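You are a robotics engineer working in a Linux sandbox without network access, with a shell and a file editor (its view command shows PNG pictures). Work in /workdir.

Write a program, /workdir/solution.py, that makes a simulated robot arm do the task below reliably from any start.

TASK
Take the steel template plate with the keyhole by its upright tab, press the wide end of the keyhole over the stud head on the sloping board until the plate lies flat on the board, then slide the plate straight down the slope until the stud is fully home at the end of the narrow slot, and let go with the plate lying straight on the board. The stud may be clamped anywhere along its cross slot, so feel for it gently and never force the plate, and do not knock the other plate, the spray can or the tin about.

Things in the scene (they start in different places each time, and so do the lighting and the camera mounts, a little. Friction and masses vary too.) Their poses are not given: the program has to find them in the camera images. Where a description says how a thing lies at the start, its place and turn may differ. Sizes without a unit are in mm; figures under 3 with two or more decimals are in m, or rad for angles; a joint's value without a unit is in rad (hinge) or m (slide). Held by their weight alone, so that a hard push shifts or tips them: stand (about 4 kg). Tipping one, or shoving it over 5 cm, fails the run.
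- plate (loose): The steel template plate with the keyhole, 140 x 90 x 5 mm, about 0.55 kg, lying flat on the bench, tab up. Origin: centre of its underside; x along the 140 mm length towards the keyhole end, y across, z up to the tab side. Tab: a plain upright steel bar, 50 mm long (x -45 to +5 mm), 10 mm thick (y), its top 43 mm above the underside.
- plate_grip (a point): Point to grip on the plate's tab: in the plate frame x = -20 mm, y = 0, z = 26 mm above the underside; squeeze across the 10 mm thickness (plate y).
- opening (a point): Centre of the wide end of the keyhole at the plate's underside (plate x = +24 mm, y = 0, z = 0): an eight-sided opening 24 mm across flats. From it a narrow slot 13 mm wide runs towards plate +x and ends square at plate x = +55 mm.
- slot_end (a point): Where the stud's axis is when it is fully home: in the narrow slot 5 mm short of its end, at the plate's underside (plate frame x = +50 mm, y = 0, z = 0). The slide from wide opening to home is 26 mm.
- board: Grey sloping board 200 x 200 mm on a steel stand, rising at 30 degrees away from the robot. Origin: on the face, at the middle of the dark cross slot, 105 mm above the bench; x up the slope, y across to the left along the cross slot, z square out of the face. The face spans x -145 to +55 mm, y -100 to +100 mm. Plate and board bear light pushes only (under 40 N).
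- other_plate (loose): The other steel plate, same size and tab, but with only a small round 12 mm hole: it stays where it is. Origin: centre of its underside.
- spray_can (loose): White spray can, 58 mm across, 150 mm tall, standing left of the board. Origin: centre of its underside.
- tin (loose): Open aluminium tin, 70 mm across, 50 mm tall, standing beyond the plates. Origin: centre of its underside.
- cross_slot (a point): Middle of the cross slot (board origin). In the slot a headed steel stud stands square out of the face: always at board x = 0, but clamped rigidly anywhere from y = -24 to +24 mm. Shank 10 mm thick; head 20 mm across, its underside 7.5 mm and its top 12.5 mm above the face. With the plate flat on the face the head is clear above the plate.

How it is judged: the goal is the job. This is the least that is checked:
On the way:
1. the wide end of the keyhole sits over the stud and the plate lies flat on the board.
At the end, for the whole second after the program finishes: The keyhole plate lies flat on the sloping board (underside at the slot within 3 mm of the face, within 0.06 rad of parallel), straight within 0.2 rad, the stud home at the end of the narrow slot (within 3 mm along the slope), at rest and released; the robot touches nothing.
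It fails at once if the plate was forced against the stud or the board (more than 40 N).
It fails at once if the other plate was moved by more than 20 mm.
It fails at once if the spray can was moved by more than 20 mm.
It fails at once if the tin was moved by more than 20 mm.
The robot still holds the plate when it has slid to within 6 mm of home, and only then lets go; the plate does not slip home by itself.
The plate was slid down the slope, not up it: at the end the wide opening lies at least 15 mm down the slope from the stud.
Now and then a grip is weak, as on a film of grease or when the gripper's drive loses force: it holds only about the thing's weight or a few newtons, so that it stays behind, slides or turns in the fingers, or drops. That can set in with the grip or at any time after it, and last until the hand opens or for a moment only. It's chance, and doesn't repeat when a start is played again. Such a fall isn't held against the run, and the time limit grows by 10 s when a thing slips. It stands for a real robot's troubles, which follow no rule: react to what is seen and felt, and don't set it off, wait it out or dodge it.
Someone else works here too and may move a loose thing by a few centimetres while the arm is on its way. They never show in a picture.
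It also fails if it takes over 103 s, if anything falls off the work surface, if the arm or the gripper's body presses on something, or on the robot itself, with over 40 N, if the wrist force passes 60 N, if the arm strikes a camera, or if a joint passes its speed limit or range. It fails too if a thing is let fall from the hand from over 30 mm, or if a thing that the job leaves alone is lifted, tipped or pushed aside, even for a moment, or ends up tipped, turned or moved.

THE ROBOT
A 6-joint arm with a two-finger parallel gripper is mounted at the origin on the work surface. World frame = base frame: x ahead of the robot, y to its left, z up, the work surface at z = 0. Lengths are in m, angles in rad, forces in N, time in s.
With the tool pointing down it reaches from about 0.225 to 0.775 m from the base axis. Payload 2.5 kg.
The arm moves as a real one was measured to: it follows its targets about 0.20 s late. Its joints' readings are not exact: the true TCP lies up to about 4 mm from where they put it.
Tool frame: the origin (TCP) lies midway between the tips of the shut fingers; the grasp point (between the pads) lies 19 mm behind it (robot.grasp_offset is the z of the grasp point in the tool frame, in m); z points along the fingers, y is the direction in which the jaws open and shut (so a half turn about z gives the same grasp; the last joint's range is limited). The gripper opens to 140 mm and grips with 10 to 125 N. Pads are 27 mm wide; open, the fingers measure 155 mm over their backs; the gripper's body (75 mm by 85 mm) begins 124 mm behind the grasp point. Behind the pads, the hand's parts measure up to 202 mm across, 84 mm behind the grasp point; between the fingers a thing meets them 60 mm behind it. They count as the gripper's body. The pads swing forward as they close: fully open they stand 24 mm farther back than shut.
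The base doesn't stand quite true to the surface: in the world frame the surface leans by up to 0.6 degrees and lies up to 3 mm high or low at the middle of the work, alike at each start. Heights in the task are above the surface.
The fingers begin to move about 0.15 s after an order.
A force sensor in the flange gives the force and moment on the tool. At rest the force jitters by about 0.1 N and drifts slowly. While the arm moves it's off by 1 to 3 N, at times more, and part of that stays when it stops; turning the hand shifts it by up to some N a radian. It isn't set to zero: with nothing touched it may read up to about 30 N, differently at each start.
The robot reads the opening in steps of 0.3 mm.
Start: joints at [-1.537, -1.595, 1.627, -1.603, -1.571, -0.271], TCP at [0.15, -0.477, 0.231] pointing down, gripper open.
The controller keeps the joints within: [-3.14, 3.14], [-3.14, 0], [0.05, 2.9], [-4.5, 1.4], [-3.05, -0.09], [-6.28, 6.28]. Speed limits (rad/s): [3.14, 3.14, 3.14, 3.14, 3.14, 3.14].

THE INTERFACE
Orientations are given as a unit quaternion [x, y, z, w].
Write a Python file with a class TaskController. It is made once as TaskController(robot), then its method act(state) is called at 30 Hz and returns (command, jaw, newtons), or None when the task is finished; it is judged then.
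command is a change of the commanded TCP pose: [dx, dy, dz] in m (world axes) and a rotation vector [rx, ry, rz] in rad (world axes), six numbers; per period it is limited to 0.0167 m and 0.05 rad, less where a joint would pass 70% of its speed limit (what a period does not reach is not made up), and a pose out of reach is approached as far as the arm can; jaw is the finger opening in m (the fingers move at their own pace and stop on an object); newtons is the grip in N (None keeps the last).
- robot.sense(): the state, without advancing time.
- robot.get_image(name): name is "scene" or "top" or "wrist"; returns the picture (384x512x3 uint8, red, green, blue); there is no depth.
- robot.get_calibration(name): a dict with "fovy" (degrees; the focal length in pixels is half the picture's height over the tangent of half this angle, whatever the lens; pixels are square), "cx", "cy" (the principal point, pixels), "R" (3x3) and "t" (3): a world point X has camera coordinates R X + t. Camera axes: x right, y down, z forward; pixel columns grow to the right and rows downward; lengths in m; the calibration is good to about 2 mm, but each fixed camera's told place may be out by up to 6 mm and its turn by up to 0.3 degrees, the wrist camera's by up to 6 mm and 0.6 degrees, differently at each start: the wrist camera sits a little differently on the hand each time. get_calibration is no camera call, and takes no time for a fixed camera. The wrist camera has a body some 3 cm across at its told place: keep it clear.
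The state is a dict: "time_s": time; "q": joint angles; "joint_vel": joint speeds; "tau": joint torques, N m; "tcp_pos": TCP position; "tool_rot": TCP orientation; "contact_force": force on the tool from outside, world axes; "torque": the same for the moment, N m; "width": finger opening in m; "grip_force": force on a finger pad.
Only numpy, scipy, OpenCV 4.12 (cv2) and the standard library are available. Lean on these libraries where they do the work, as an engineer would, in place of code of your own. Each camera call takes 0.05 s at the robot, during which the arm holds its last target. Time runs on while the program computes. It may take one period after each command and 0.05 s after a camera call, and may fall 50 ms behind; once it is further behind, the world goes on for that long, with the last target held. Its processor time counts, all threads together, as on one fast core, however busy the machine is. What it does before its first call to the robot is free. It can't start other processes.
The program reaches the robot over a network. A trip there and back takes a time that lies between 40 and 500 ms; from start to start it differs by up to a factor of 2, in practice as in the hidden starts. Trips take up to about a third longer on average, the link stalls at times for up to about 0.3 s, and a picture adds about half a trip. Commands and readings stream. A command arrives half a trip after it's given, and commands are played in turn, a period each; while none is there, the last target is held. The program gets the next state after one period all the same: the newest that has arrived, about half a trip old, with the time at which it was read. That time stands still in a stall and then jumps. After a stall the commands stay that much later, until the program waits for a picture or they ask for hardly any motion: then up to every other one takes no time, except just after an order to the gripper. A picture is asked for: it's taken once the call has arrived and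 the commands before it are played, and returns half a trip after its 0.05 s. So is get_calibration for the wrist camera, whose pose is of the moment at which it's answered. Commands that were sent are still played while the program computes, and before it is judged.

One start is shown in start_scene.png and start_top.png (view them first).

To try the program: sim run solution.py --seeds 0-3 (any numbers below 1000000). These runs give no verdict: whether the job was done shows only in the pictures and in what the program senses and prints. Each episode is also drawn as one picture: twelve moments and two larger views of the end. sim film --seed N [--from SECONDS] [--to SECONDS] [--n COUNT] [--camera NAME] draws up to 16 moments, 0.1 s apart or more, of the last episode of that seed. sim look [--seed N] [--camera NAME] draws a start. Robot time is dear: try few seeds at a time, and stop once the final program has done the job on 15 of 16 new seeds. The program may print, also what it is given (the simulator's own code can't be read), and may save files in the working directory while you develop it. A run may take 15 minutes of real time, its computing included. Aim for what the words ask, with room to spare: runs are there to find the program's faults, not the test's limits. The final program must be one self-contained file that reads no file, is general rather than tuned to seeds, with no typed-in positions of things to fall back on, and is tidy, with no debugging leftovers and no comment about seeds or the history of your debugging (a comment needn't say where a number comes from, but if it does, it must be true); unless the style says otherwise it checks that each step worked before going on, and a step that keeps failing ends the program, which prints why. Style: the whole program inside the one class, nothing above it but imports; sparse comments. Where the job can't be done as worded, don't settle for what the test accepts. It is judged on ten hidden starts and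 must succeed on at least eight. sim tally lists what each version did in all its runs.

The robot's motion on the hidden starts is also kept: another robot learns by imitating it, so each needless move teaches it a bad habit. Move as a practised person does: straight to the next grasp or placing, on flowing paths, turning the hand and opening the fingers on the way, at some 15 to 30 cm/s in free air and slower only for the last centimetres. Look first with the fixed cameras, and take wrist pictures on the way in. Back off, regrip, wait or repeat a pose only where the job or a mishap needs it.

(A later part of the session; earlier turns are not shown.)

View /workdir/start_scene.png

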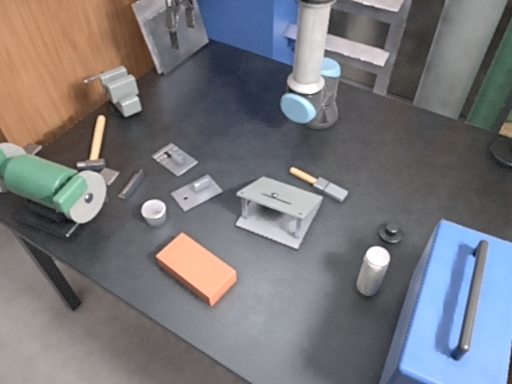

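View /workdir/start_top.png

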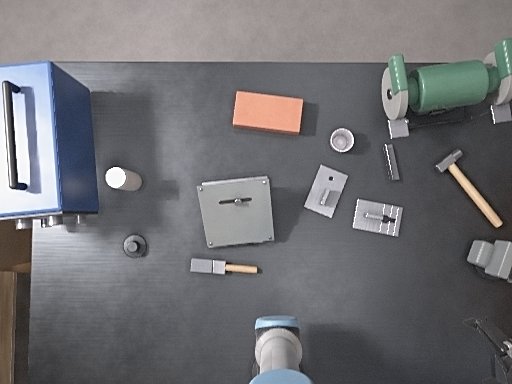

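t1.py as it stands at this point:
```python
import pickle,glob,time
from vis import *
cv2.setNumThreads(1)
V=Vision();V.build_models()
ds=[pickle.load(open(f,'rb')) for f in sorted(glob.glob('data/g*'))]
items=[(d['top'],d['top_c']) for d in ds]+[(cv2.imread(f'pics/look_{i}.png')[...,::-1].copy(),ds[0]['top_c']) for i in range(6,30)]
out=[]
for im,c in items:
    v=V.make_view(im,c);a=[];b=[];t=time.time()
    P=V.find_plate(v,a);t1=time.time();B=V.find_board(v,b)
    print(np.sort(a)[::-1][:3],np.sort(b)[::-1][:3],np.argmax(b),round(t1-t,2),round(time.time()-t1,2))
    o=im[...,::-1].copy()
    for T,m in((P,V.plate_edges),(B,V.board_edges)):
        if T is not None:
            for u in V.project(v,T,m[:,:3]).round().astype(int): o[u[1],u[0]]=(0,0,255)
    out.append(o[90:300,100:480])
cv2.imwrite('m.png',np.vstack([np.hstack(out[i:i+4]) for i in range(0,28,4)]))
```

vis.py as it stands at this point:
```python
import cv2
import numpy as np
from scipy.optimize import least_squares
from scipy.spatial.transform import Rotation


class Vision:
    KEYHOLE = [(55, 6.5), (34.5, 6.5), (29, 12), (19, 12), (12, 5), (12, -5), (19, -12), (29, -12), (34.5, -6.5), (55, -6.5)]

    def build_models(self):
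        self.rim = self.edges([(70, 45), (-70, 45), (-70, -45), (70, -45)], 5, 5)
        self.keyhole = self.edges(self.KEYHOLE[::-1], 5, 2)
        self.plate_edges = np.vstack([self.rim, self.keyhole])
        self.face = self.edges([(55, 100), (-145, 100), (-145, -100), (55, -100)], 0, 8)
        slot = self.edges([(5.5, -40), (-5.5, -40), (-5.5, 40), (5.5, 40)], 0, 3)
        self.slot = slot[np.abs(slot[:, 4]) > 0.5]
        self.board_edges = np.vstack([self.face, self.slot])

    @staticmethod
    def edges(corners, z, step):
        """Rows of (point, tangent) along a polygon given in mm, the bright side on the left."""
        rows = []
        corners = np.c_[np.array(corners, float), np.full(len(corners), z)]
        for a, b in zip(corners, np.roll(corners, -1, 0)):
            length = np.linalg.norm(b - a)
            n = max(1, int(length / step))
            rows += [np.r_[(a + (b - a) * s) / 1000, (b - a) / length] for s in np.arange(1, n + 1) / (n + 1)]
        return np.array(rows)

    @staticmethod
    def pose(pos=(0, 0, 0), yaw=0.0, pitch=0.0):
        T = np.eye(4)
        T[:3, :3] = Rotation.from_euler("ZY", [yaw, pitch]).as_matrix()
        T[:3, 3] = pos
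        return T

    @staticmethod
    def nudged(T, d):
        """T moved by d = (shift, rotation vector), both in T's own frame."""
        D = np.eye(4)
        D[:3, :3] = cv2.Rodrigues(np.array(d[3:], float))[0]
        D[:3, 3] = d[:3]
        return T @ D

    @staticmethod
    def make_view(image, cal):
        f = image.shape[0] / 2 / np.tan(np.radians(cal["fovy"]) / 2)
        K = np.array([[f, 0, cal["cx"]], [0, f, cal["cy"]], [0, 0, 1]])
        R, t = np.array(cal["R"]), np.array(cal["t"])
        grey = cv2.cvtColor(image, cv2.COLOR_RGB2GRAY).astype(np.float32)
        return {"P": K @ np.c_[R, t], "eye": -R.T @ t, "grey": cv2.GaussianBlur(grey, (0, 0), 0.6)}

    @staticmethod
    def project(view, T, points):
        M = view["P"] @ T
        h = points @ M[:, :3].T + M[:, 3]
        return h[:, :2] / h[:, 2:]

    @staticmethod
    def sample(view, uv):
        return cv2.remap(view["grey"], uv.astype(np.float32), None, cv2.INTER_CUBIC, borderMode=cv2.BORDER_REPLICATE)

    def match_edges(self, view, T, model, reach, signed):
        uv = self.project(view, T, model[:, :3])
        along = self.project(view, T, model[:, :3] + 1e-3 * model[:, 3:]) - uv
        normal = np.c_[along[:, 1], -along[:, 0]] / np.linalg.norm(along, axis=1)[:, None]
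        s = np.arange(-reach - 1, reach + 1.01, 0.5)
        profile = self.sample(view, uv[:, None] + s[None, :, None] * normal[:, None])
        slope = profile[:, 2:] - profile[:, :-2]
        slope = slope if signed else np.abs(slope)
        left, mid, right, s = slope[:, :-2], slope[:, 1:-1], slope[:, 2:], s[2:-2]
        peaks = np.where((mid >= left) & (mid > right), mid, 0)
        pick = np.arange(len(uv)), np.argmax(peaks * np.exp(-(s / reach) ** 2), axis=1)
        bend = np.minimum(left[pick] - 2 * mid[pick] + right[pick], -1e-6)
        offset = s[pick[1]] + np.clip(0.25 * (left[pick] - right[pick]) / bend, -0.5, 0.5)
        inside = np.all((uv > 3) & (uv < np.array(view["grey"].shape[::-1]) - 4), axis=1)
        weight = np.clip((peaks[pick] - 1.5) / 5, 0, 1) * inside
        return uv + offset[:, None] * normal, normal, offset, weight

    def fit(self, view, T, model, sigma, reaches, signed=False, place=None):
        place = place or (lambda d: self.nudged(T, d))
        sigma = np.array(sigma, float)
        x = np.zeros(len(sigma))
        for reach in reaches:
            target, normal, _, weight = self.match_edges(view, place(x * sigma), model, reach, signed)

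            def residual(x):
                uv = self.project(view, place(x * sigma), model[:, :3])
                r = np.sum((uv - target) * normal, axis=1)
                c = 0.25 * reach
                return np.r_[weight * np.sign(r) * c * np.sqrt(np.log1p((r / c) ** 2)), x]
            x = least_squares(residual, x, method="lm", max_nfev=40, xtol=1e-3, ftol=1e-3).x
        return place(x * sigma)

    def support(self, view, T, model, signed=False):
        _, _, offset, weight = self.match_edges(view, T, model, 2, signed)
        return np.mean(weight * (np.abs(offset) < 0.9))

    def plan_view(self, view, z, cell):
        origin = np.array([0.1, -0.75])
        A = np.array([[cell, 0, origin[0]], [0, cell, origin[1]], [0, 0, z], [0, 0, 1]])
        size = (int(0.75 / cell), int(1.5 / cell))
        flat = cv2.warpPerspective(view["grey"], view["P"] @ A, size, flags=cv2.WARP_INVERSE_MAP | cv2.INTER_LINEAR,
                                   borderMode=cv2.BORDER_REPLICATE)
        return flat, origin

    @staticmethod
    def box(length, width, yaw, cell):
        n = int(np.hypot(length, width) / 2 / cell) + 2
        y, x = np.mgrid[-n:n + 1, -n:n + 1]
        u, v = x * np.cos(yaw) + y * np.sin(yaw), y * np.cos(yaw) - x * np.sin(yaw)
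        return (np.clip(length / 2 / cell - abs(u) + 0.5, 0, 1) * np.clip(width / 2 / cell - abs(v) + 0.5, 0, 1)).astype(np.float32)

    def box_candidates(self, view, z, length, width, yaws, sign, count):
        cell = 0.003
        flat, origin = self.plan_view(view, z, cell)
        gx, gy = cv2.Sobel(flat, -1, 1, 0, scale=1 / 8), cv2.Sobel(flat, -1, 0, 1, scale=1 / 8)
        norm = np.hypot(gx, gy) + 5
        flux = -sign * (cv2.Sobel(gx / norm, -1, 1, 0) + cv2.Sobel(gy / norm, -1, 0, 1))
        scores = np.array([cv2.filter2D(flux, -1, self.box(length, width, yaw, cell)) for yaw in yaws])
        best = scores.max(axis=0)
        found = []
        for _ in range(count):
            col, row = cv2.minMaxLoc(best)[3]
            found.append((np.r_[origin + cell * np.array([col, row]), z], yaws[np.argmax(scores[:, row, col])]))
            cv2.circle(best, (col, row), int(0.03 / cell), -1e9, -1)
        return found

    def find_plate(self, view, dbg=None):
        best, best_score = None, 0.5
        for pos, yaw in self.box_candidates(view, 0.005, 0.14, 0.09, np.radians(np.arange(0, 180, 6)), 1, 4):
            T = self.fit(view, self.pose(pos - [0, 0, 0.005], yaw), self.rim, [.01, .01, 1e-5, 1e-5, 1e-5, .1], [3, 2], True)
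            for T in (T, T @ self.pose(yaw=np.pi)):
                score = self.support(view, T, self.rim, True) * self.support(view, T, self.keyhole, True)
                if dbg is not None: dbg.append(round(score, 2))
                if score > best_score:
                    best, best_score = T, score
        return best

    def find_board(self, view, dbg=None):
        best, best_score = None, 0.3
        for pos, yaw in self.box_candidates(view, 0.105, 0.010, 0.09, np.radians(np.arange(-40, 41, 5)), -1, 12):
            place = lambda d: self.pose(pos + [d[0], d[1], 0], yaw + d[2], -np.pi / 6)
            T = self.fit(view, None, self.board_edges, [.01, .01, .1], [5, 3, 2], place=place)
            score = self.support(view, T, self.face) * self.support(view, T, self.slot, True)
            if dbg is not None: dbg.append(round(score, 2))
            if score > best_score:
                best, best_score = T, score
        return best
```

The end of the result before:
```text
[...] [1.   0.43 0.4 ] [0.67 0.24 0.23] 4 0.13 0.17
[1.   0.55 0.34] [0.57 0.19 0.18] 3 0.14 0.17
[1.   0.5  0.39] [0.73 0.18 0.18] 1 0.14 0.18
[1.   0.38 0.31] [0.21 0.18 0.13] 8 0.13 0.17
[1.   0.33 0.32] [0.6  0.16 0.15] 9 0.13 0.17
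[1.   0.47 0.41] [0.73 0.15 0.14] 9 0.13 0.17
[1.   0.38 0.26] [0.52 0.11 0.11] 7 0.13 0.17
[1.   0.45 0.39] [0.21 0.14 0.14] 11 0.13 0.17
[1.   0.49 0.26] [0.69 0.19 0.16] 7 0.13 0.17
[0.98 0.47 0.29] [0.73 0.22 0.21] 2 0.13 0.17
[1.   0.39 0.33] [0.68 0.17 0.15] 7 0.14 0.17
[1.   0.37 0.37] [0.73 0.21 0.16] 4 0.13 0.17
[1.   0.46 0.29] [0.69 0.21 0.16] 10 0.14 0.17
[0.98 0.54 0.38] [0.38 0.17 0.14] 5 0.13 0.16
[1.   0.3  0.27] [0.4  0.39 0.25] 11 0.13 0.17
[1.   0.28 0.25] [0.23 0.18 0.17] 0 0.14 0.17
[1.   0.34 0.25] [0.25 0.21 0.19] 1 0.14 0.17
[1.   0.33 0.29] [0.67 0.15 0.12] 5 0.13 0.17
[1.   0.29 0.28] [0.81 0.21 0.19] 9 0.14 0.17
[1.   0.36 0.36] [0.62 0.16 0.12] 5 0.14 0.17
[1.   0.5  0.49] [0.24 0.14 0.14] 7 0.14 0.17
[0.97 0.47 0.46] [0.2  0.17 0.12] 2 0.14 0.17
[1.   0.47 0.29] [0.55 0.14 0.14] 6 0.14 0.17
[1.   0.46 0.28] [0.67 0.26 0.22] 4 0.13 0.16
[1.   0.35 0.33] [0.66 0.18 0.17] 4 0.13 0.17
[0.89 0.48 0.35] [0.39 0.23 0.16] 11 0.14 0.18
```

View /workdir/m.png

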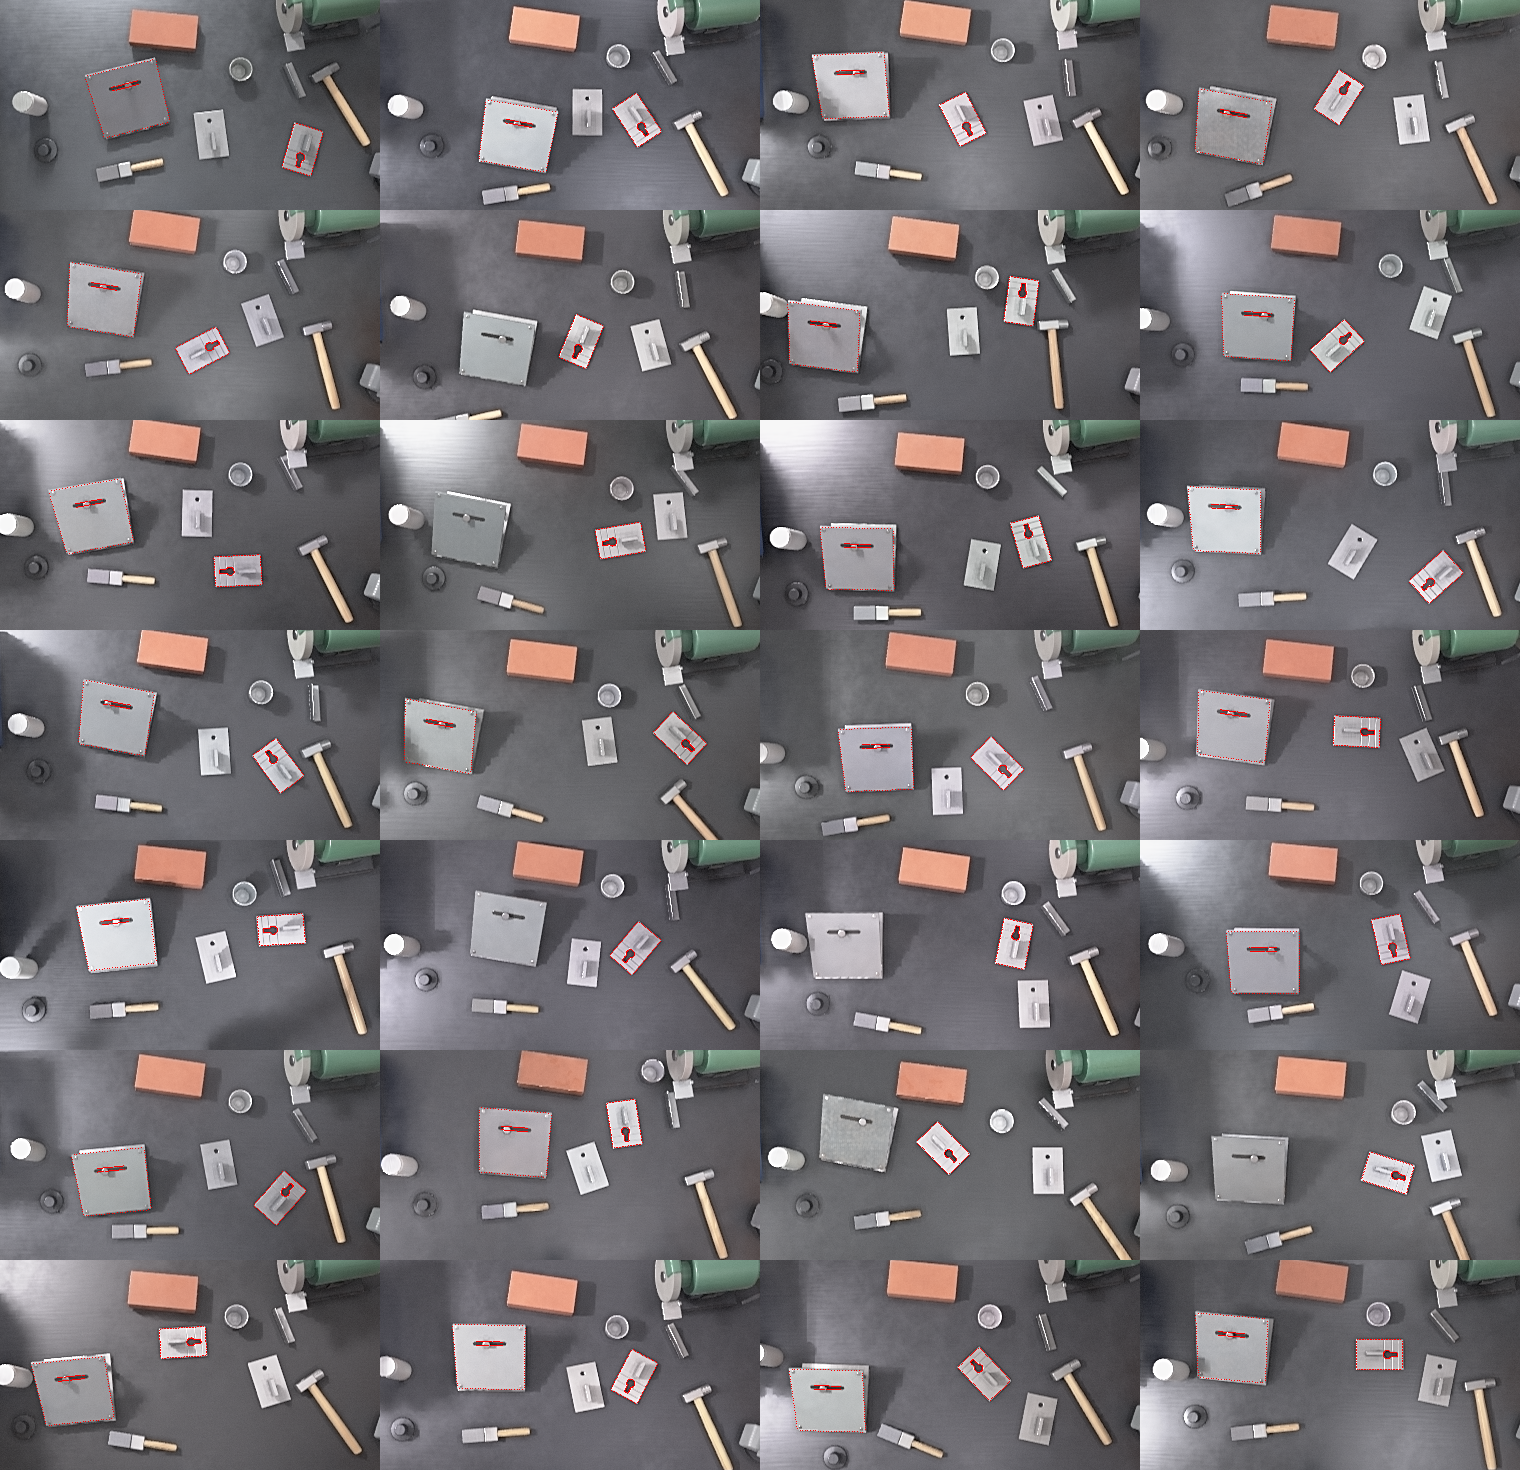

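```bash
cd /workdir; python3 - <<'E'
s=open('vis.py').read()
a=s.index('    def box_candidates'); b=s.index('    def find_plate')
s=s[:a]+'''    @staticmethod
    def peaks(scores, yaws, origin, cell, z, count):
        best = scores.max(axis=0)
        for _ in range(count):
            col, row = cv2.minMaxLoc(best)[3]
            yield np.r_[origin + cell * np.array([col, row]), z], yaws[np.argmax(scores[:, row, col])]
            cv2.circle(best, (col, row), int(0.03 / cell), -1e9, -1)

    def plate_candidates(self, view):
        cell, yaws = 0.003, np.radians(np.arange(0, 180, 6))
        flat, origin = self.plan_view(view, 0.005, cell)
        gx, gy = cv2.Sobel(flat, -1, 1, 0, scale=1 / 8), cv2.Sobel(flat, -1, 0, 1, scale=1 / 8)
        norm = np.hypot(gx, gy) + 5
        inflow = -cv2.Sobel(gx / norm, -1, 1, 0) - cv2.Sobel(gy / norm, -1, 0, 1)
        scores = np.array([cv2.filter2D(inflow, -1, self.box(0.14, 0.09, yaw, cell)) for yaw in yaws])
        return self.peaks(scores, yaws, origin, cell, 0, 4)

    def board_candidates(self, view):
        cell, yaws = 0.003, np.radians(np.arange(-40, 41, 5))
        flat, origin = self.plan_view(view, 0.105, cell)
        dark = np.maximum(cv2.medianBlur(flat.astype(np.uint8), 13) - flat, 0)
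        energy = np.sqrt(cv2.blur(dark ** 2, (33, 33)) + 4)
        scores = np.array([cv2.filter2D(dark, -1, self.box(0.01, 0.09, yaw, cell)) / energy for yaw in yaws])
        return self.peaks(scores, yaws, origin, cell, 0.105, 8)

'''+s[b:]
s=s.replace("self.box_candidates(view, 0.005, 0.14, 0.09, np.radians(np.arange(0, 180, 6)), 1, 4)","self.plate_candidates(view)").replace("pos - [0, 0, 0.005]","pos")
s=s.replace("self.box_candidates(view, 0.105, 0.010, 0.09, np.radians(np.arange(-40, 41, 5)), -1, 12)","self.board_candidates(view)").replace("[5, 3, 2], place","[7, 4, 2], place")
open('vis.py','w').write(s)
E
python3 t1.py
```

```text
[1.   0.52 0.35] [0.73 0.16 0.16] 0 0.17 0.16
[1.   0.38 0.29] [0.76 0.14 0.13] 0 0.14 0.16
[1.   0.43 0.4 ] [0.66 0.13 0.09] 4 0.14 0.16
[1.   0.55 0.34] [0.53 0.19 0.19] 0 0.14 0.16
[1.   0.5  0.39] [0.73 0.08 0.08] 0 0.14 0.16
[1.   0.38 0.31] [0.71 0.05 0.  ] 5 0.13 0.16
[1.   0.33 0.32] [0.61 0.16 0.15] 4 0.14 0.16
[1.   0.47 0.41] [0.73 0.13 0.06] 3 0.13 0.16
[1.   0.38 0.26] [0.51 0.16 0.07] 4 0.14 0.17
[1.   0.45 0.39] [0.65 0.14 0.14] 3 0.13 0.16
[1.   0.49 0.26] [0.69 0.16 0.13] 1 0.14 0.16
[0.98 0.47 0.29] [0.74 0.13 0.07] 2 0.13 0.16
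[1.   0.39 0.33] [0.68 0.13 0.13] 5 0.14 0.17
[1.   0.37 0.37] [0.73 0.16 0.14] 0 0.14 0.17
[1.   0.46 0.29] [0.69 0.11 0.09] 1 0.14 0.16
[0.98 0.54 0.38] [0.42 0.18 0.13] 1 0.14 0.17
[1.   0.3  0.27] [0.39 0.22 0.22] 2 0.14 0.17
[1.   0.28 0.25] [0.76 0.09 0.09] 2 0.13 0.16
[1.   0.34 0.25] [0.46 0.15 0.14] 3 0.15 0.17
[1.   0.33 0.29] [0.75 0.1  0.07] 0 0.15 0.17
[1.   0.29 0.28] [0.83 0.14 0.11] 1 0.14 0.18
[1.   0.36 0.36] [0.62 0.15 0.03] 7 0.14 0.17
[1.   0.5  0.49] [0.53 0.12 0.07] 3 0.14 0.17
[0.97 0.47 0.46] [0.49 0.1  0.09] 1 0.15 0.17
[1.   0.47 0.29] [0.55 0.16 0.16] 2 0.13 0.16
[1.   0.46 0.28] [0.67 0.3  0.21] 0 0.14 0.16
[1.   0.35 0.33] [0.66 0.14 0.08] 0 0.14 0.16
[0.89 0.48 0.35] [0.39 0.17 0.1 ] 3 0.14 0.16
```

```bash
cd /workdir; for s in $(seq 40 79); do sim look --seed $s --camera top; done | tail -1
python3 - <<'E'
s=open('vis.py').read()
a=s.index('        dark = np.max'); b=s.index('        return self.peaks(scores, yaws, origin, cell, 0.105')
s=s[:a]+'''        dark = cv2.morphologyEx(np.log(flat + 20), cv2.MORPH_BLACKHAT, np.ones((9, 1), np.uint8))
        clutter = cv2.blur(dark, (29, 29)) + 0.05
        scores = np.array([cv2.filter2D(dark, -1, self.box(0.01, 0.09, yaw, cell)) / clutter for yaw in yaws])
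'''+s[b:]
s=s.replace("np.ones((9, 1)","np.ones((1, 9)").replace(""",
                                   borderMode=cv2.BORDER_REPLICATE)
        return flat""",""")
        return flat""")
open('vis.py','w').write(s)
E
sed -i 's/range(6,30)/range(6,70)/' t1.py; python3 t1.py
```

```text
picture: /workdir/pics/look_69.png
[1.   0.52 0.35] [0.73 0.16 0.14] 2 0.15 0.16
[1.   0.38 0.29] [0.76 0.57 0.27] 0 0.13 0.15
[1.   0.43 0.4 ] [0.66 0.21 0.13] 1 0.13 0.15
[1.   0.55 0.34] [0.53 0.36 0.36] 0 0.13 0.14
[1.   0.5  0.39] [0.73 0.63 0.13] 0 0.13 0.15
[1.   0.38 0.31] [0.71 0.71 0.17] 0 0.12 0.14
[1.   0.33 0.32] [0.61 0.23 0.1 ] 0 0.13 0.15
[1.   0.47 0.41] [0.73 0.44 0.13] 1 0.13 0.15
[1.   0.38 0.26] [0.52 0.16 0.13] 1 0.13 0.15
[1.   0.45 0.39] [0.65 0.14 0.13] 2 0.13 0.14
[1.   0.49 0.26] [0.69 0.17 0.14] 0 0.13 0.15
[0.98 0.47 0.41] [0.74 0.62 0.19] 0 0.13 0.14
[1.   0.39 0.33] [0.68 0.52 0.13] 1 0.13 0.14
[1.   0.37 0.37] [0.73 0.44 0.16] 0 0.13 0.14
[1.   0.46 0.29] [0.69 0.5  0.18] 0 0.13 0.15
[0.98 0.54 0.38] [0.42 0.23 0.17] 1 0.13 0.14
[1.   0.3  0.27] [0.4  0.39 0.38] 7 0.12 0.14
[1.   0.28 0.25] [0.76 0.74 0.18] 0 0.12 0.14
[1.   0.34 0.25] [0.46 0.2  0.16] 0 0.12 0.15
[1.   0.33 0.29] [0.75 0.2  0.14] 0 0.13 0.15
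[1.   0.29 0.28] [0.83 0.38 0.15] 2 0.13 0.15
[1.   0.36 0.36] [0.62 0.37 0.14] 0 0.13 0.15
[1.   0.5  0.49] [0.53 0.28 0.14] 1 0.13 0.15
[0.97 0.47 0.46] [0.49 0.45 0.21] 0 0.14 0.15
[1.   0.47 0.29] [0.55 0.43 0.15] 1 0.13 0.14
[1.   0.46 0.28] [0.67 0.59 0.18] 0 0.13 0.14
[1.   0.35 0.33] [0.66 0.5  0.17] 0 0.13 0.15
[0.89 0.48 0.35] [0.39 0.35 0.25] 0 0.13 0.15
[0.78 0.55 0.33] [0.62 0.2  0.11] 0 0.13 0.14
[1.   0.42 0.33] [0.41 0.34 0.19] 0 0.13 0.15
[1.   0.38 0.23] [0.41 0.2  0.14] 1 0.13 0.15
[1.   0.36 0.31] [0.37 0.37 0.24] 1 0.13 0.15
[1.   0.35 0.32] [0.52 0.19 0.14] 1 0.13 0.15
[1.   0.47 0.4 ] [0.46 0.41 0.15] 0 0.13 0.15
[1.   0.4  0.33] [0.72 0.49 0.19] 3 0.13 0.15
[1.   0.33 0.29] [0.43 0.34 0.15] 1 0.13 0.15
[1.   0.42 0.38] [0.52 0.25 0.16] 0 0.13 0.15
[1.   0.37 0.33] [0.54 0.15 0.12] 1 0.13 0.15
[1.   0.35 0.33] [0.42 0.39 0.15] 5 0.13 0.14
[1.   0.44 0.36] [0.57 0.4  0.13] 2 0.12 0.14
[1.   0.39 0.31] [0.56 0.53 0.3 ] 4 0.13 0.14
[1.   0.37 0.36] [0.68 0.44 0.19] 0 0.13 0.15
[1.   0.39 0.37] [0.65 0.2  0.15] 0 0.13 0.15
[0.98 0.44 0.39] [0.64 0.14 0.14] 7 0.13 0.15
[1.   0.47 0.41] [0.63 0.13 0.11] 5 0.14 0.14
[0.99 0.32 0.31] [0.61 0.15 0.14] 0 0.13 0.15
[1.   0.35 0.29] [0.63 0.27 0.14] 0 0.13 0.15
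[1.   0.34 0.29] [0.54 0.45 0.13] 5 0.13 0.15
[1.   0.36 0.35] [0.81 0.13 0.1 ] 7 0.13 0.16
[1.   0.33 0.26] [0.56 0.46 0.21] 0 0.14 0.15
[1.   0.37 0.36] [0.67 0.26 0.16] 0 0.14 0.15
[1.   0.35 0.33] [0.47 0.43 0.27] 6 0.13 0.15
[0.55 0.28 0.2 ] [0.32 0.31 0.16] 2 0.13 0.15
[1.   0.37 0.32] [0.49 0.46 0.18] 0 0.13 0.15
[1.   0.46 0.33] [0.49 0.26 0.25] 3 0.13 0.15
[0.91 0.4  0.38] [0.52 0.17 0.17] 0 0.13 0.15
[1.   0.35 0.26] [0.48 0.43 0.2 ] 0 0.13 0.15
[1.   0.3  0.25] [0.44 0.14 0.11] 5 0.13 0.15
[1.   0.33 0.29] [0.67 0.21 0.17] 0 0.13 0.15
[1.   0.34 0.33] [0.72 0.31 0.11] 1 0.13 0.15
[0.95 0.36 0.31] [0.49 0.15 0.12] 4 0.13 0.15
[1.   0.38 0.37] [0.69 0.19 0.14] 1 0.13 0.15
[0.86 0.4  0.33] [0.25 0.19 0.13] 1 0.13 0.15
[1.   0.52 0.37] [0.74 0.52 0.25] 0 0.13 0.15
[1.   0.39 0.38] [0.53 0.31 0.18] 0 0.13 0.15
[1.   0.26 0.25] [0.79 0.77 0.63] 0 0.13 0.15
[1.   0.46 0.32] [0.52 0.17 0.14] 0 0.13 0.15
[1.   0.39 0.38] [0.46 0.16 0.16] 1 0.13 0.15
```

```bash
cd /workdir; python3 - <<'E'
s=open('vis.py').read()
a=s.index('    def board_candidates'); b=s.index('    def find_plate')
s=s[:a]+'''    def board_candidates(self, view):
        """Votes of the face's outline and the dark slot, each seen in a plan view at its own height."""
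        cell, yaws = 0.004, np.radians(np.arange(-32, 33, 4))
        flat, origin = self.plan_view(view, 0.105, cell)
        dark = cv2.morphologyEx(np.log(flat + 20), cv2.MORPH_BLACKHAT, np.ones((1, 7), np.uint8))
        slot = np.array([cv2.filter2D(np.minimum(dark, 0.5), -1, self.box(0.01, 0.09, yaw, cell)) for yaw in yaws])
        outline = np.zeros_like(slot)
        for x in np.linspace(-0.145, 0.055, 11):
            flat, _ = self.plan_view(view, 0.105 + x * np.sin(self.SLOPE), cell)
            gx, gy = cv2.Sobel(flat, -1, 1, 0, scale=1 / 8), cv2.Sobel(flat, -1, 0, 1, scale=1 / 8)
            end = not -0.14 < x < 0.05
            edge = np.pad(np.abs(gx if end else gy) / (np.hypot(gx, gy) + 4), 50)
            for votes, yaw in zip(outline, yaws):
                for y in np.linspace(-0.09, 0.09, 9) if end else (-0.1, 0.1):
                    shift = self.pose(yaw=yaw, pitch=-self.SLOPE)[:2, :2] @ [x, y]
                    col, row = np.round(shift / cell).astype(int) + 50
                    votes += edge[row:row + flat.shape[0], col:col + flat.shape[1]]
        return self.peaks(slot * outline ** 2, yaws, origin, cell, 0.105, 5)

'''+s[b:]
s=s.replace("class Vision:\n","class Vision:\n    SLOPE = np.radians(30)\n").replace("[7, 4, 2], place","[4, 2, 2], place")
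open('vis.py','w').write(s)
E
cat >> t1.py <<'E'
cv2.imwrite('m.png',np.vstack([np.hstack([cv2.resize(out[i],None,fx=2,fy=2,interpolation=cv2.INTER_CUBIC) for i in r]) for r in ((52,62),(16,28),(27,31))]))
E
python3 t1.py | awk '{printf "%s%s",$0,(NR%2?"   |  ":"\n")}'
```

View /workdir/m.png

```text
[1.   0.52 0.35] [0.74 0.27 0.16] 0 0.15 0.09   |  [1.   0.38 0.29] [0.76 0.37 0.25] 0 0.13 0.09
[1.   0.43 0.4 ] [0.67 0.32 0.27] 0 0.13 0.09   |  [1.   0.55 0.34] [0.59 0.41 0.25] 0 0.13 0.09
[1.   0.5  0.39] [0.73 0.36 0.22] 0 0.13 0.08   |  [1.   0.38 0.31] [0.71 0.3  0.21] 0 0.13 0.08
[1.   0.33 0.32] [0.62 0.39 0.23] 0 0.13 0.09   |  [1.   0.47 0.41] [0.73 0.45 0.4 ] 0 0.13 0.09
[1.   0.38 0.26] [0.52 0.24 0.18] 0 0.13 0.09   |  [1.   0.45 0.39] [0.65 0.32 0.28] 0 0.13 0.08
[1.   0.49 0.26] [0.69 0.31 0.23] 0 0.13 0.09   |  [0.98 0.47 0.41] [0.74 0.48 0.29] 0 0.13 0.09
[1.   0.39 0.33] [0.68 0.5  0.27] 0 0.13 0.08   |  [1.   0.37 0.37] [0.73 0.45 0.26] 0 0.13 0.09
[1.   0.46 0.29] [0.69 0.25 0.2 ] 0 0.13 0.08   |  [0.98 0.54 0.38] [0.4  0.4  0.19] 0 0.13 0.09
[1.   0.3  0.27] [0.42 0.18 0.1 ] 0 0.13 0.09   |  [1.   0.28 0.25] [0.74 0.3  0.2 ] 0 0.13 0.08
[1.   0.34 0.25] [0.46 0.23 0.21] 0 0.13 0.09   |  [1.   0.33 0.29] [0.65 0.21 0.19] 0 0.13 0.09
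[1.   0.29 0.28] [0.84 0.38 0.2 ] 0 0.13 0.09   |  [1.   0.36 0.36] [0.62 0.37 0.35] 0 0.13 0.09
[1.   0.5  0.49] [0.57 0.36 0.28] 0 0.13 0.09   |  [0.97 0.47 0.46] [0.49 0.26 0.26] 0 0.13 0.09
[1.   0.47 0.29] [0.55 0.32 0.19] 0 0.13 0.09   |  [1.   0.46 0.28] [0.67 0.25 0.22] 0 0.13 0.09
[1.   0.35 0.33] [0.66 0.49 0.23] 0 0.13 0.09   |  [0.89 0.48 0.35] [0.36 0.2  0.14] 0 0.13 0.09
[0.78 0.55 0.33] [0.62 0.22 0.19] 0 0.13 0.08   |  [1.   0.42 0.33] [0.34 0.21 0.18] 0 0.13 0.09
[1.   0.38 0.23] [0.41 0.32 0.2 ] 0 0.13 0.09   |  [1.   0.36 0.31] [0.38 0.26 0.26] 0 0.14 0.09
[1.   0.35 0.32] [0.52 0.26 0.26] 0 0.13 0.09   |  [1.   0.47 0.4 ] [0.46 0.2  0.2 ] 0 0.13 0.09
[1.   0.4  0.33] [0.73 0.32 0.17] 0 0.13 0.09   |  [1.   0.33 0.29] [0.34 0.29 0.22] 0 0.13 0.09
[1.   0.42 0.38] [0.55 0.29 0.29] 0 0.14 0.09   |  [1.   0.37 0.33] [0.52 0.23 0.2 ] 0 0.13 0.09
[1.   0.35 0.33] [0.38 0.23 0.21] 0 0.14 0.09   |  [1.   0.44 0.36] [0.57 0.36 0.35] 0 0.13 0.09
[1.   0.39 0.31] [0.55 0.3  0.29] 0 0.13 0.09   |  [1.   0.37 0.36] [0.65 0.4  0.3 ] 0 0.14 0.09
[1.   0.39 0.37] [0.63 0.27 0.26] 0 0.13 0.09   |  [0.98 0.44 0.39] [0.63 0.38 0.22] 0 0.13 0.09
[1.   0.47 0.41] [0.6  0.26 0.22] 0 0.13 0.09   |  [0.99 0.32 0.31] [0.63 0.31 0.18] 0 0.13 0.09
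[1.   0.35 0.29] [0.63 0.3  0.28] 0 0.14 0.1   |  [1.   0.34 0.29] [0.49 0.22 0.18] 0 0.14 0.09
[1.   0.36 0.35] [0.84 0.33 0.22] 0 0.13 0.09   |  [1.   0.33 0.26] [0.63 0.37 0.24] 0 0.13 0.09
[1.   0.37 0.36] [0.66 0.33 0.24] 0 0.13 0.09   |  [1.   0.35 0.33] [0.56 0.25 0.21] 0 0.14 0.09
[0.55 0.28 0.2 ] [0.36 0.25 0.22] 0 0.14 0.09   |  [1.   0.37 0.32] [0.51 0.38 0.34] 0 0.13 0.09
[1.   0.46 0.33] [0.5  0.23 0.17] 0 0.14 0.09   |  [0.91 0.4  0.38] [0.52 0.21 0.21] 0 0.13 0.09
[1.   0.35 0.26] [0.48 0.26 0.22] 0 0.14 0.09   |  [1.   0.3  0.25] [0.51 0.3  0.14] 0 0.13 0.09
[1.   0.33 0.29] [0.67 0.36 0.27] 0 0.14 0.09   |  [1.   0.34 0.33] [0.71 0.27 0.21] 0 0.13 0.09
[0.95 0.36 0.31] [0.5  0.25 0.19] 0 0.13 0.09   |  [1.   0.38 0.37] [0.68 0.28 0.23] 0 0.13 0.09
[0.86 0.4  0.33] [0.23 0.19 0.14] 0 0.13 0.09   |  [1.   0.52 0.37] [0.71 0.36 0.3 ] 0 0.13 0.09
[1.   0.39 0.38] [0.53 0.45 0.33] 0 0.13 0.09   |  [1.   0.26 0.25] [0.79 0.29 0.2 ] 0 0.13 0.08
[1.   0.46 0.32] [0.52 0.3  0.26] 0 0.14 0.09   |  [1.   0.39 0.38] [0.46 0.32 0.24] 0 0.13 0.09
```

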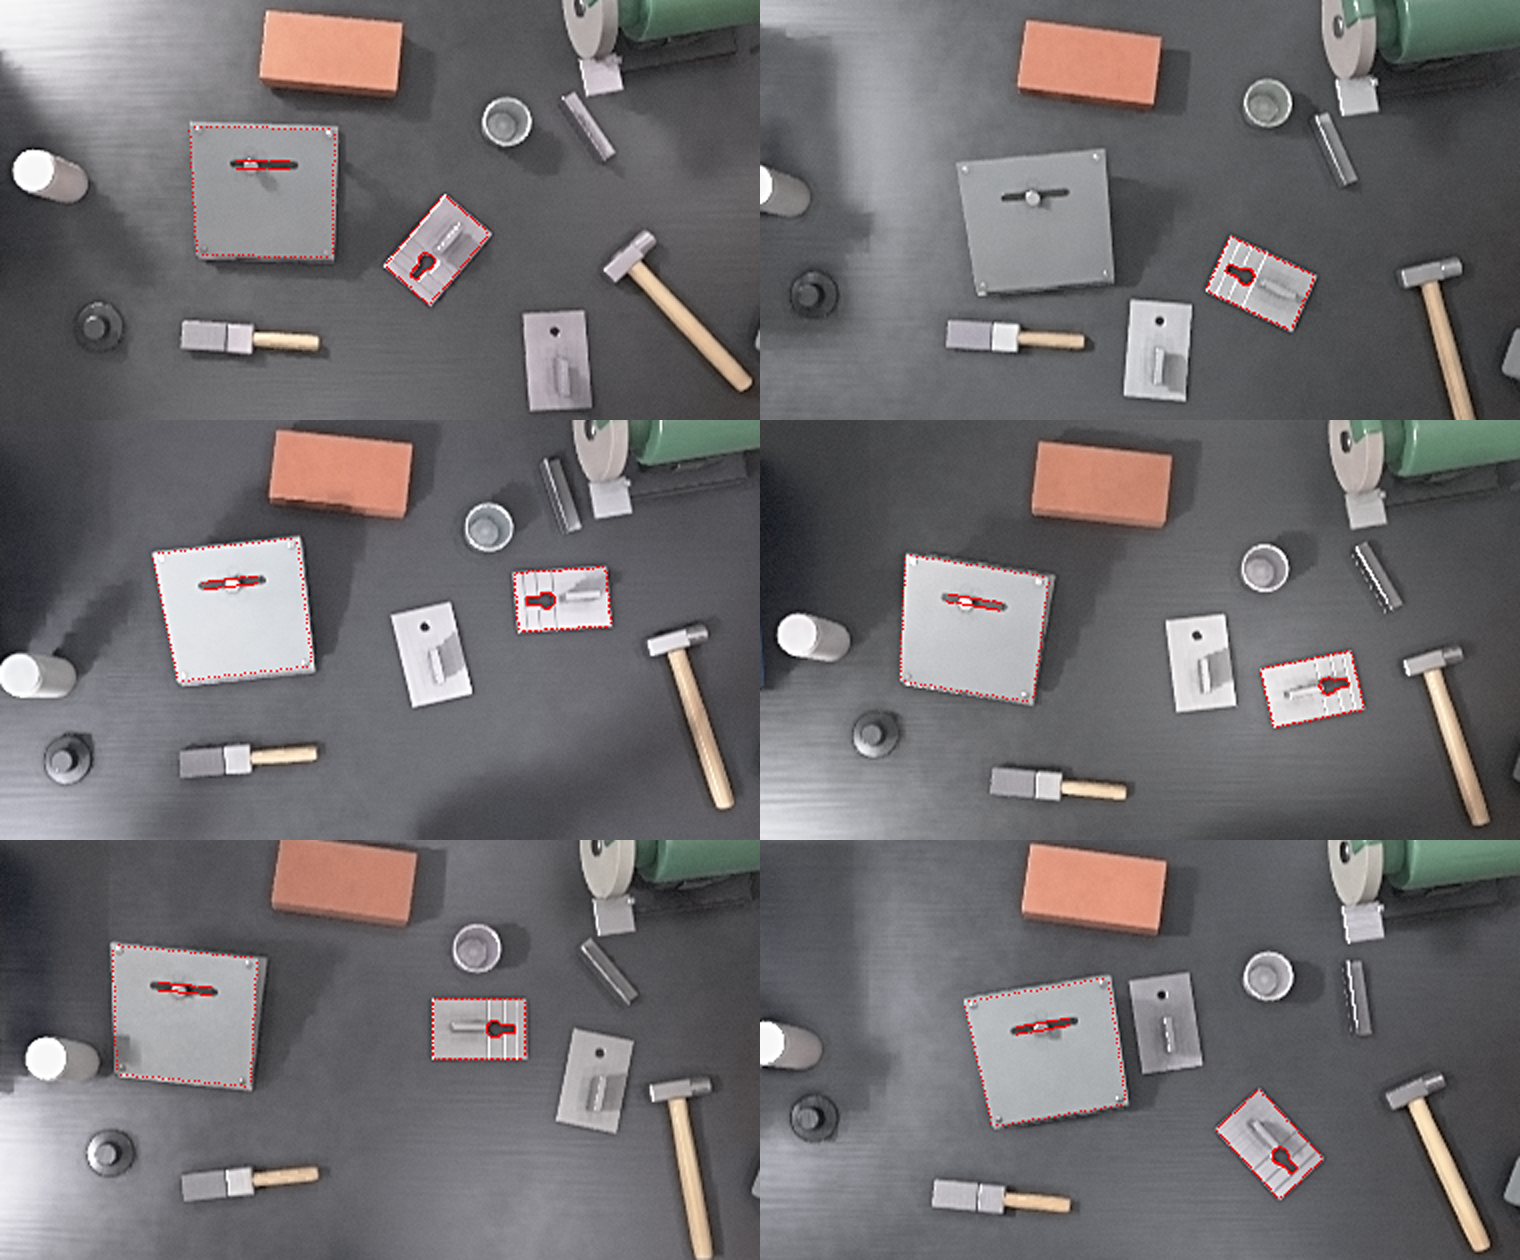

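```bash
cd /workdir; cp vis.py p1.py; cat >> p1.py <<'E'

import pickle, os
class TaskController(Vision):
    DT=1/30
    FLIP=np.diag([1.,-1,-1])
    def __init__(s, robot):
        s.robot=robot; s.build_models(); s.steps=s.run(); s.cmd=None; s.jaw=0.14; s.log=[]; s.pics=[]
    def hand(s):
        T=np.eye(4);T[:3,:3]=Rotation.from_quat(s.state['tool_rot']).as_matrix()@s.FLIP;T[:3,3]=s.state['tcp_pos'];return T
    def act(s, st):
        s.state=st
        if s.cmd is None: s.cmd=s.hand()
        T=next(s.steps,None)
        s.log.append((st,s.cmd))
        if T is None:
            pickle.dump((s.log,s.pics),open(f'data/p1_{os.getpid()}.pkl','wb'));return None
        d=np.r_[T[:3,3]-s.cmd[:3,3],Rotation.from_matrix(T[:3,:3]@s.cmd[:3,:3].T).as_rotvec()]
        s.cmd=T
        return d,s.jaw,50
    def look(s,n):
        im=s.robot.get_image(n);c=s.robot.get_calibration(n);s.state=s.robot.sense();s.pics.append((n,im,c,s.state,s.cmd));return s.make_view(im,c)
    def hold(s,t):
        for _ in range(int(t*30)): yield s.cmd
    def move(s,G,via=(),v=0.25):
        from scipy.interpolate import BPoly
        pts=np.array([s.cmd[:3,3],*via,G[:3,3]]);c=BPoly(pts[:,None],[0,1])
        L=np.linalg.norm(np.diff(c(np.linspace(0,1,30)),axis=0),axis=1).sum()
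        R0=Rotation.from_matrix(s.cmd[:3,:3]);rv=(Rotation.from_matrix(G[:3,:3])*R0.inv()).as_rotvec()
        n=int(30*1.5*max(L/v,np.linalg.norm(rv)/1.2,0.4))
        for u in np.arange(1,n+1)/n:
            u=u*u*(3-2*u);T=np.eye(4);T[:3,3]=c(u);T[:3,:3]=(Rotation.from_rotvec(rv*u)*R0).as_matrix();yield T
    def run(s):
        v=s.look('top');P=s.find_plate(v);B=s.find_board(v);print(P,B)
        s.jaw=0.04
        G=s.pose([-.02,0,.015])
        yield from s.move(P@s.pose([-.02,0,.07]),[P[:3,3]+[0,0,.2]])
        yield from s.hold(.4)
        v=s.look('wrist');P2=s.find_plate(v);print(P2)
        if P2 is not None:P=P2
        yield from s.move(P@G,v=.08)
        yield from s.hold(.3)
        s.jaw=0
        yield from s.hold(1.2)
        s.look('wrist')
        L=B@s.pose([-.095,0,.045])@G
        yield from s.move(L,[s.cmd[:3,3]+[0,0,.25],L[:3,3]+[0,0,.12]])
        yield from s.hold(.4)
        s.look('wrist')
        yield from s.move(B@s.pose([-.024,0,.03])@G,v=.1)
        yield from s.hold(.4)
        s.look('wrist')
        yield from s.move(B@s.pose([-.085,0,.028])@G,v=.1)
        yield from s.hold(.8)
        f0=s.state['contact_force']
        while (s.state['contact_force']-f0)@B[:3,2]<3:
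            yield s.nudged(s.cmd,[0,0,-.002/30,0,0,0])
        yield from s.hold(1.2)
        s.look('wrist')
E
sim run p1.py --seeds 2-3; ls pics | tail -3; ls data
```

```text
seed 2: ran (30.07 s, 0.45 s of it while the program computed)
  peaks (forces smoothed over 0.04 s; joint_speed as a share of its limit): {'wrist_N': 14.16, 'joint_speed': 0.37}; upsets: ['plate was moved 19 mm at 2.3 s']
  printed:
    [[-8.35787469e-01  5.49053100e-01 -1.56902262e-10  5.17457895e-01]
     [-5.49053100e-01 -8.35787469e-01  8.55708734e-10 -2.57028630e-01]
     [ 3.38692589e-10  8.01338310e-10  1.00000000e+00  8.22656756e-09]
     [ 0.00000000e+00  0.00000000e+00  0.00000000e+00  1.00000000e+00]] [[ 0.8552207   0.15746978 -0.4937619   0.49778559]
     [-0.13637283  0.98752381  0.07873489  0.09958693]
     [ 0.5         0.          0.8660254   0.105     ]
     [ 0.          0.          0.          1.        ]]
    None
seed 3: stopped at 5.96 s: the force at the wrist passed 60 N (5.96 s, 0.44 s of it while the program computed)
  peaks (forces smoothed over 0.04 s; joint_speed as a share of its limit): {'wrist_N': 62.18, 'joint_speed': 0.39}; upsets: ['plate was moved 25 mm at 2.3 s']
  printed:
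    [[-8.85806453e-01  4.64054875e-01 -2.71225903e-10  4.93645147e-01]
     [-4.64054875e-01 -8.85806453e-01  3.72767783e-10 -6.36977416e-02]
     [-6.72689477e-11  4.56063810e-10  1.00000000e+00  5.24526844e-09]
     [ 0.00000000e+00  0.00000000e+00  0.00000000e+00  1.00000000e+00]] [[ 0.86428233 -0.06341452 -0.49899364  0.61609197]
     [ 0.05491858  0.99798727 -0.03170726  0.26452636]
     [ 0.5         0.          0.8660254   0.105     ]
     [ 0.          0.          0.          1.        ]]
    None
seed 2 drawn, picture: /workdir/pics/film_6_2.png
seed 3 drawn, picture: /workdir/pics/film_6_3.png
2 run
look_7.png
look_8.png
look_9.png
g0_1150.pkl
g1_1152.pkl
g2_1151.pkl
g3_1149.pkl
p1_4845.pkl
```

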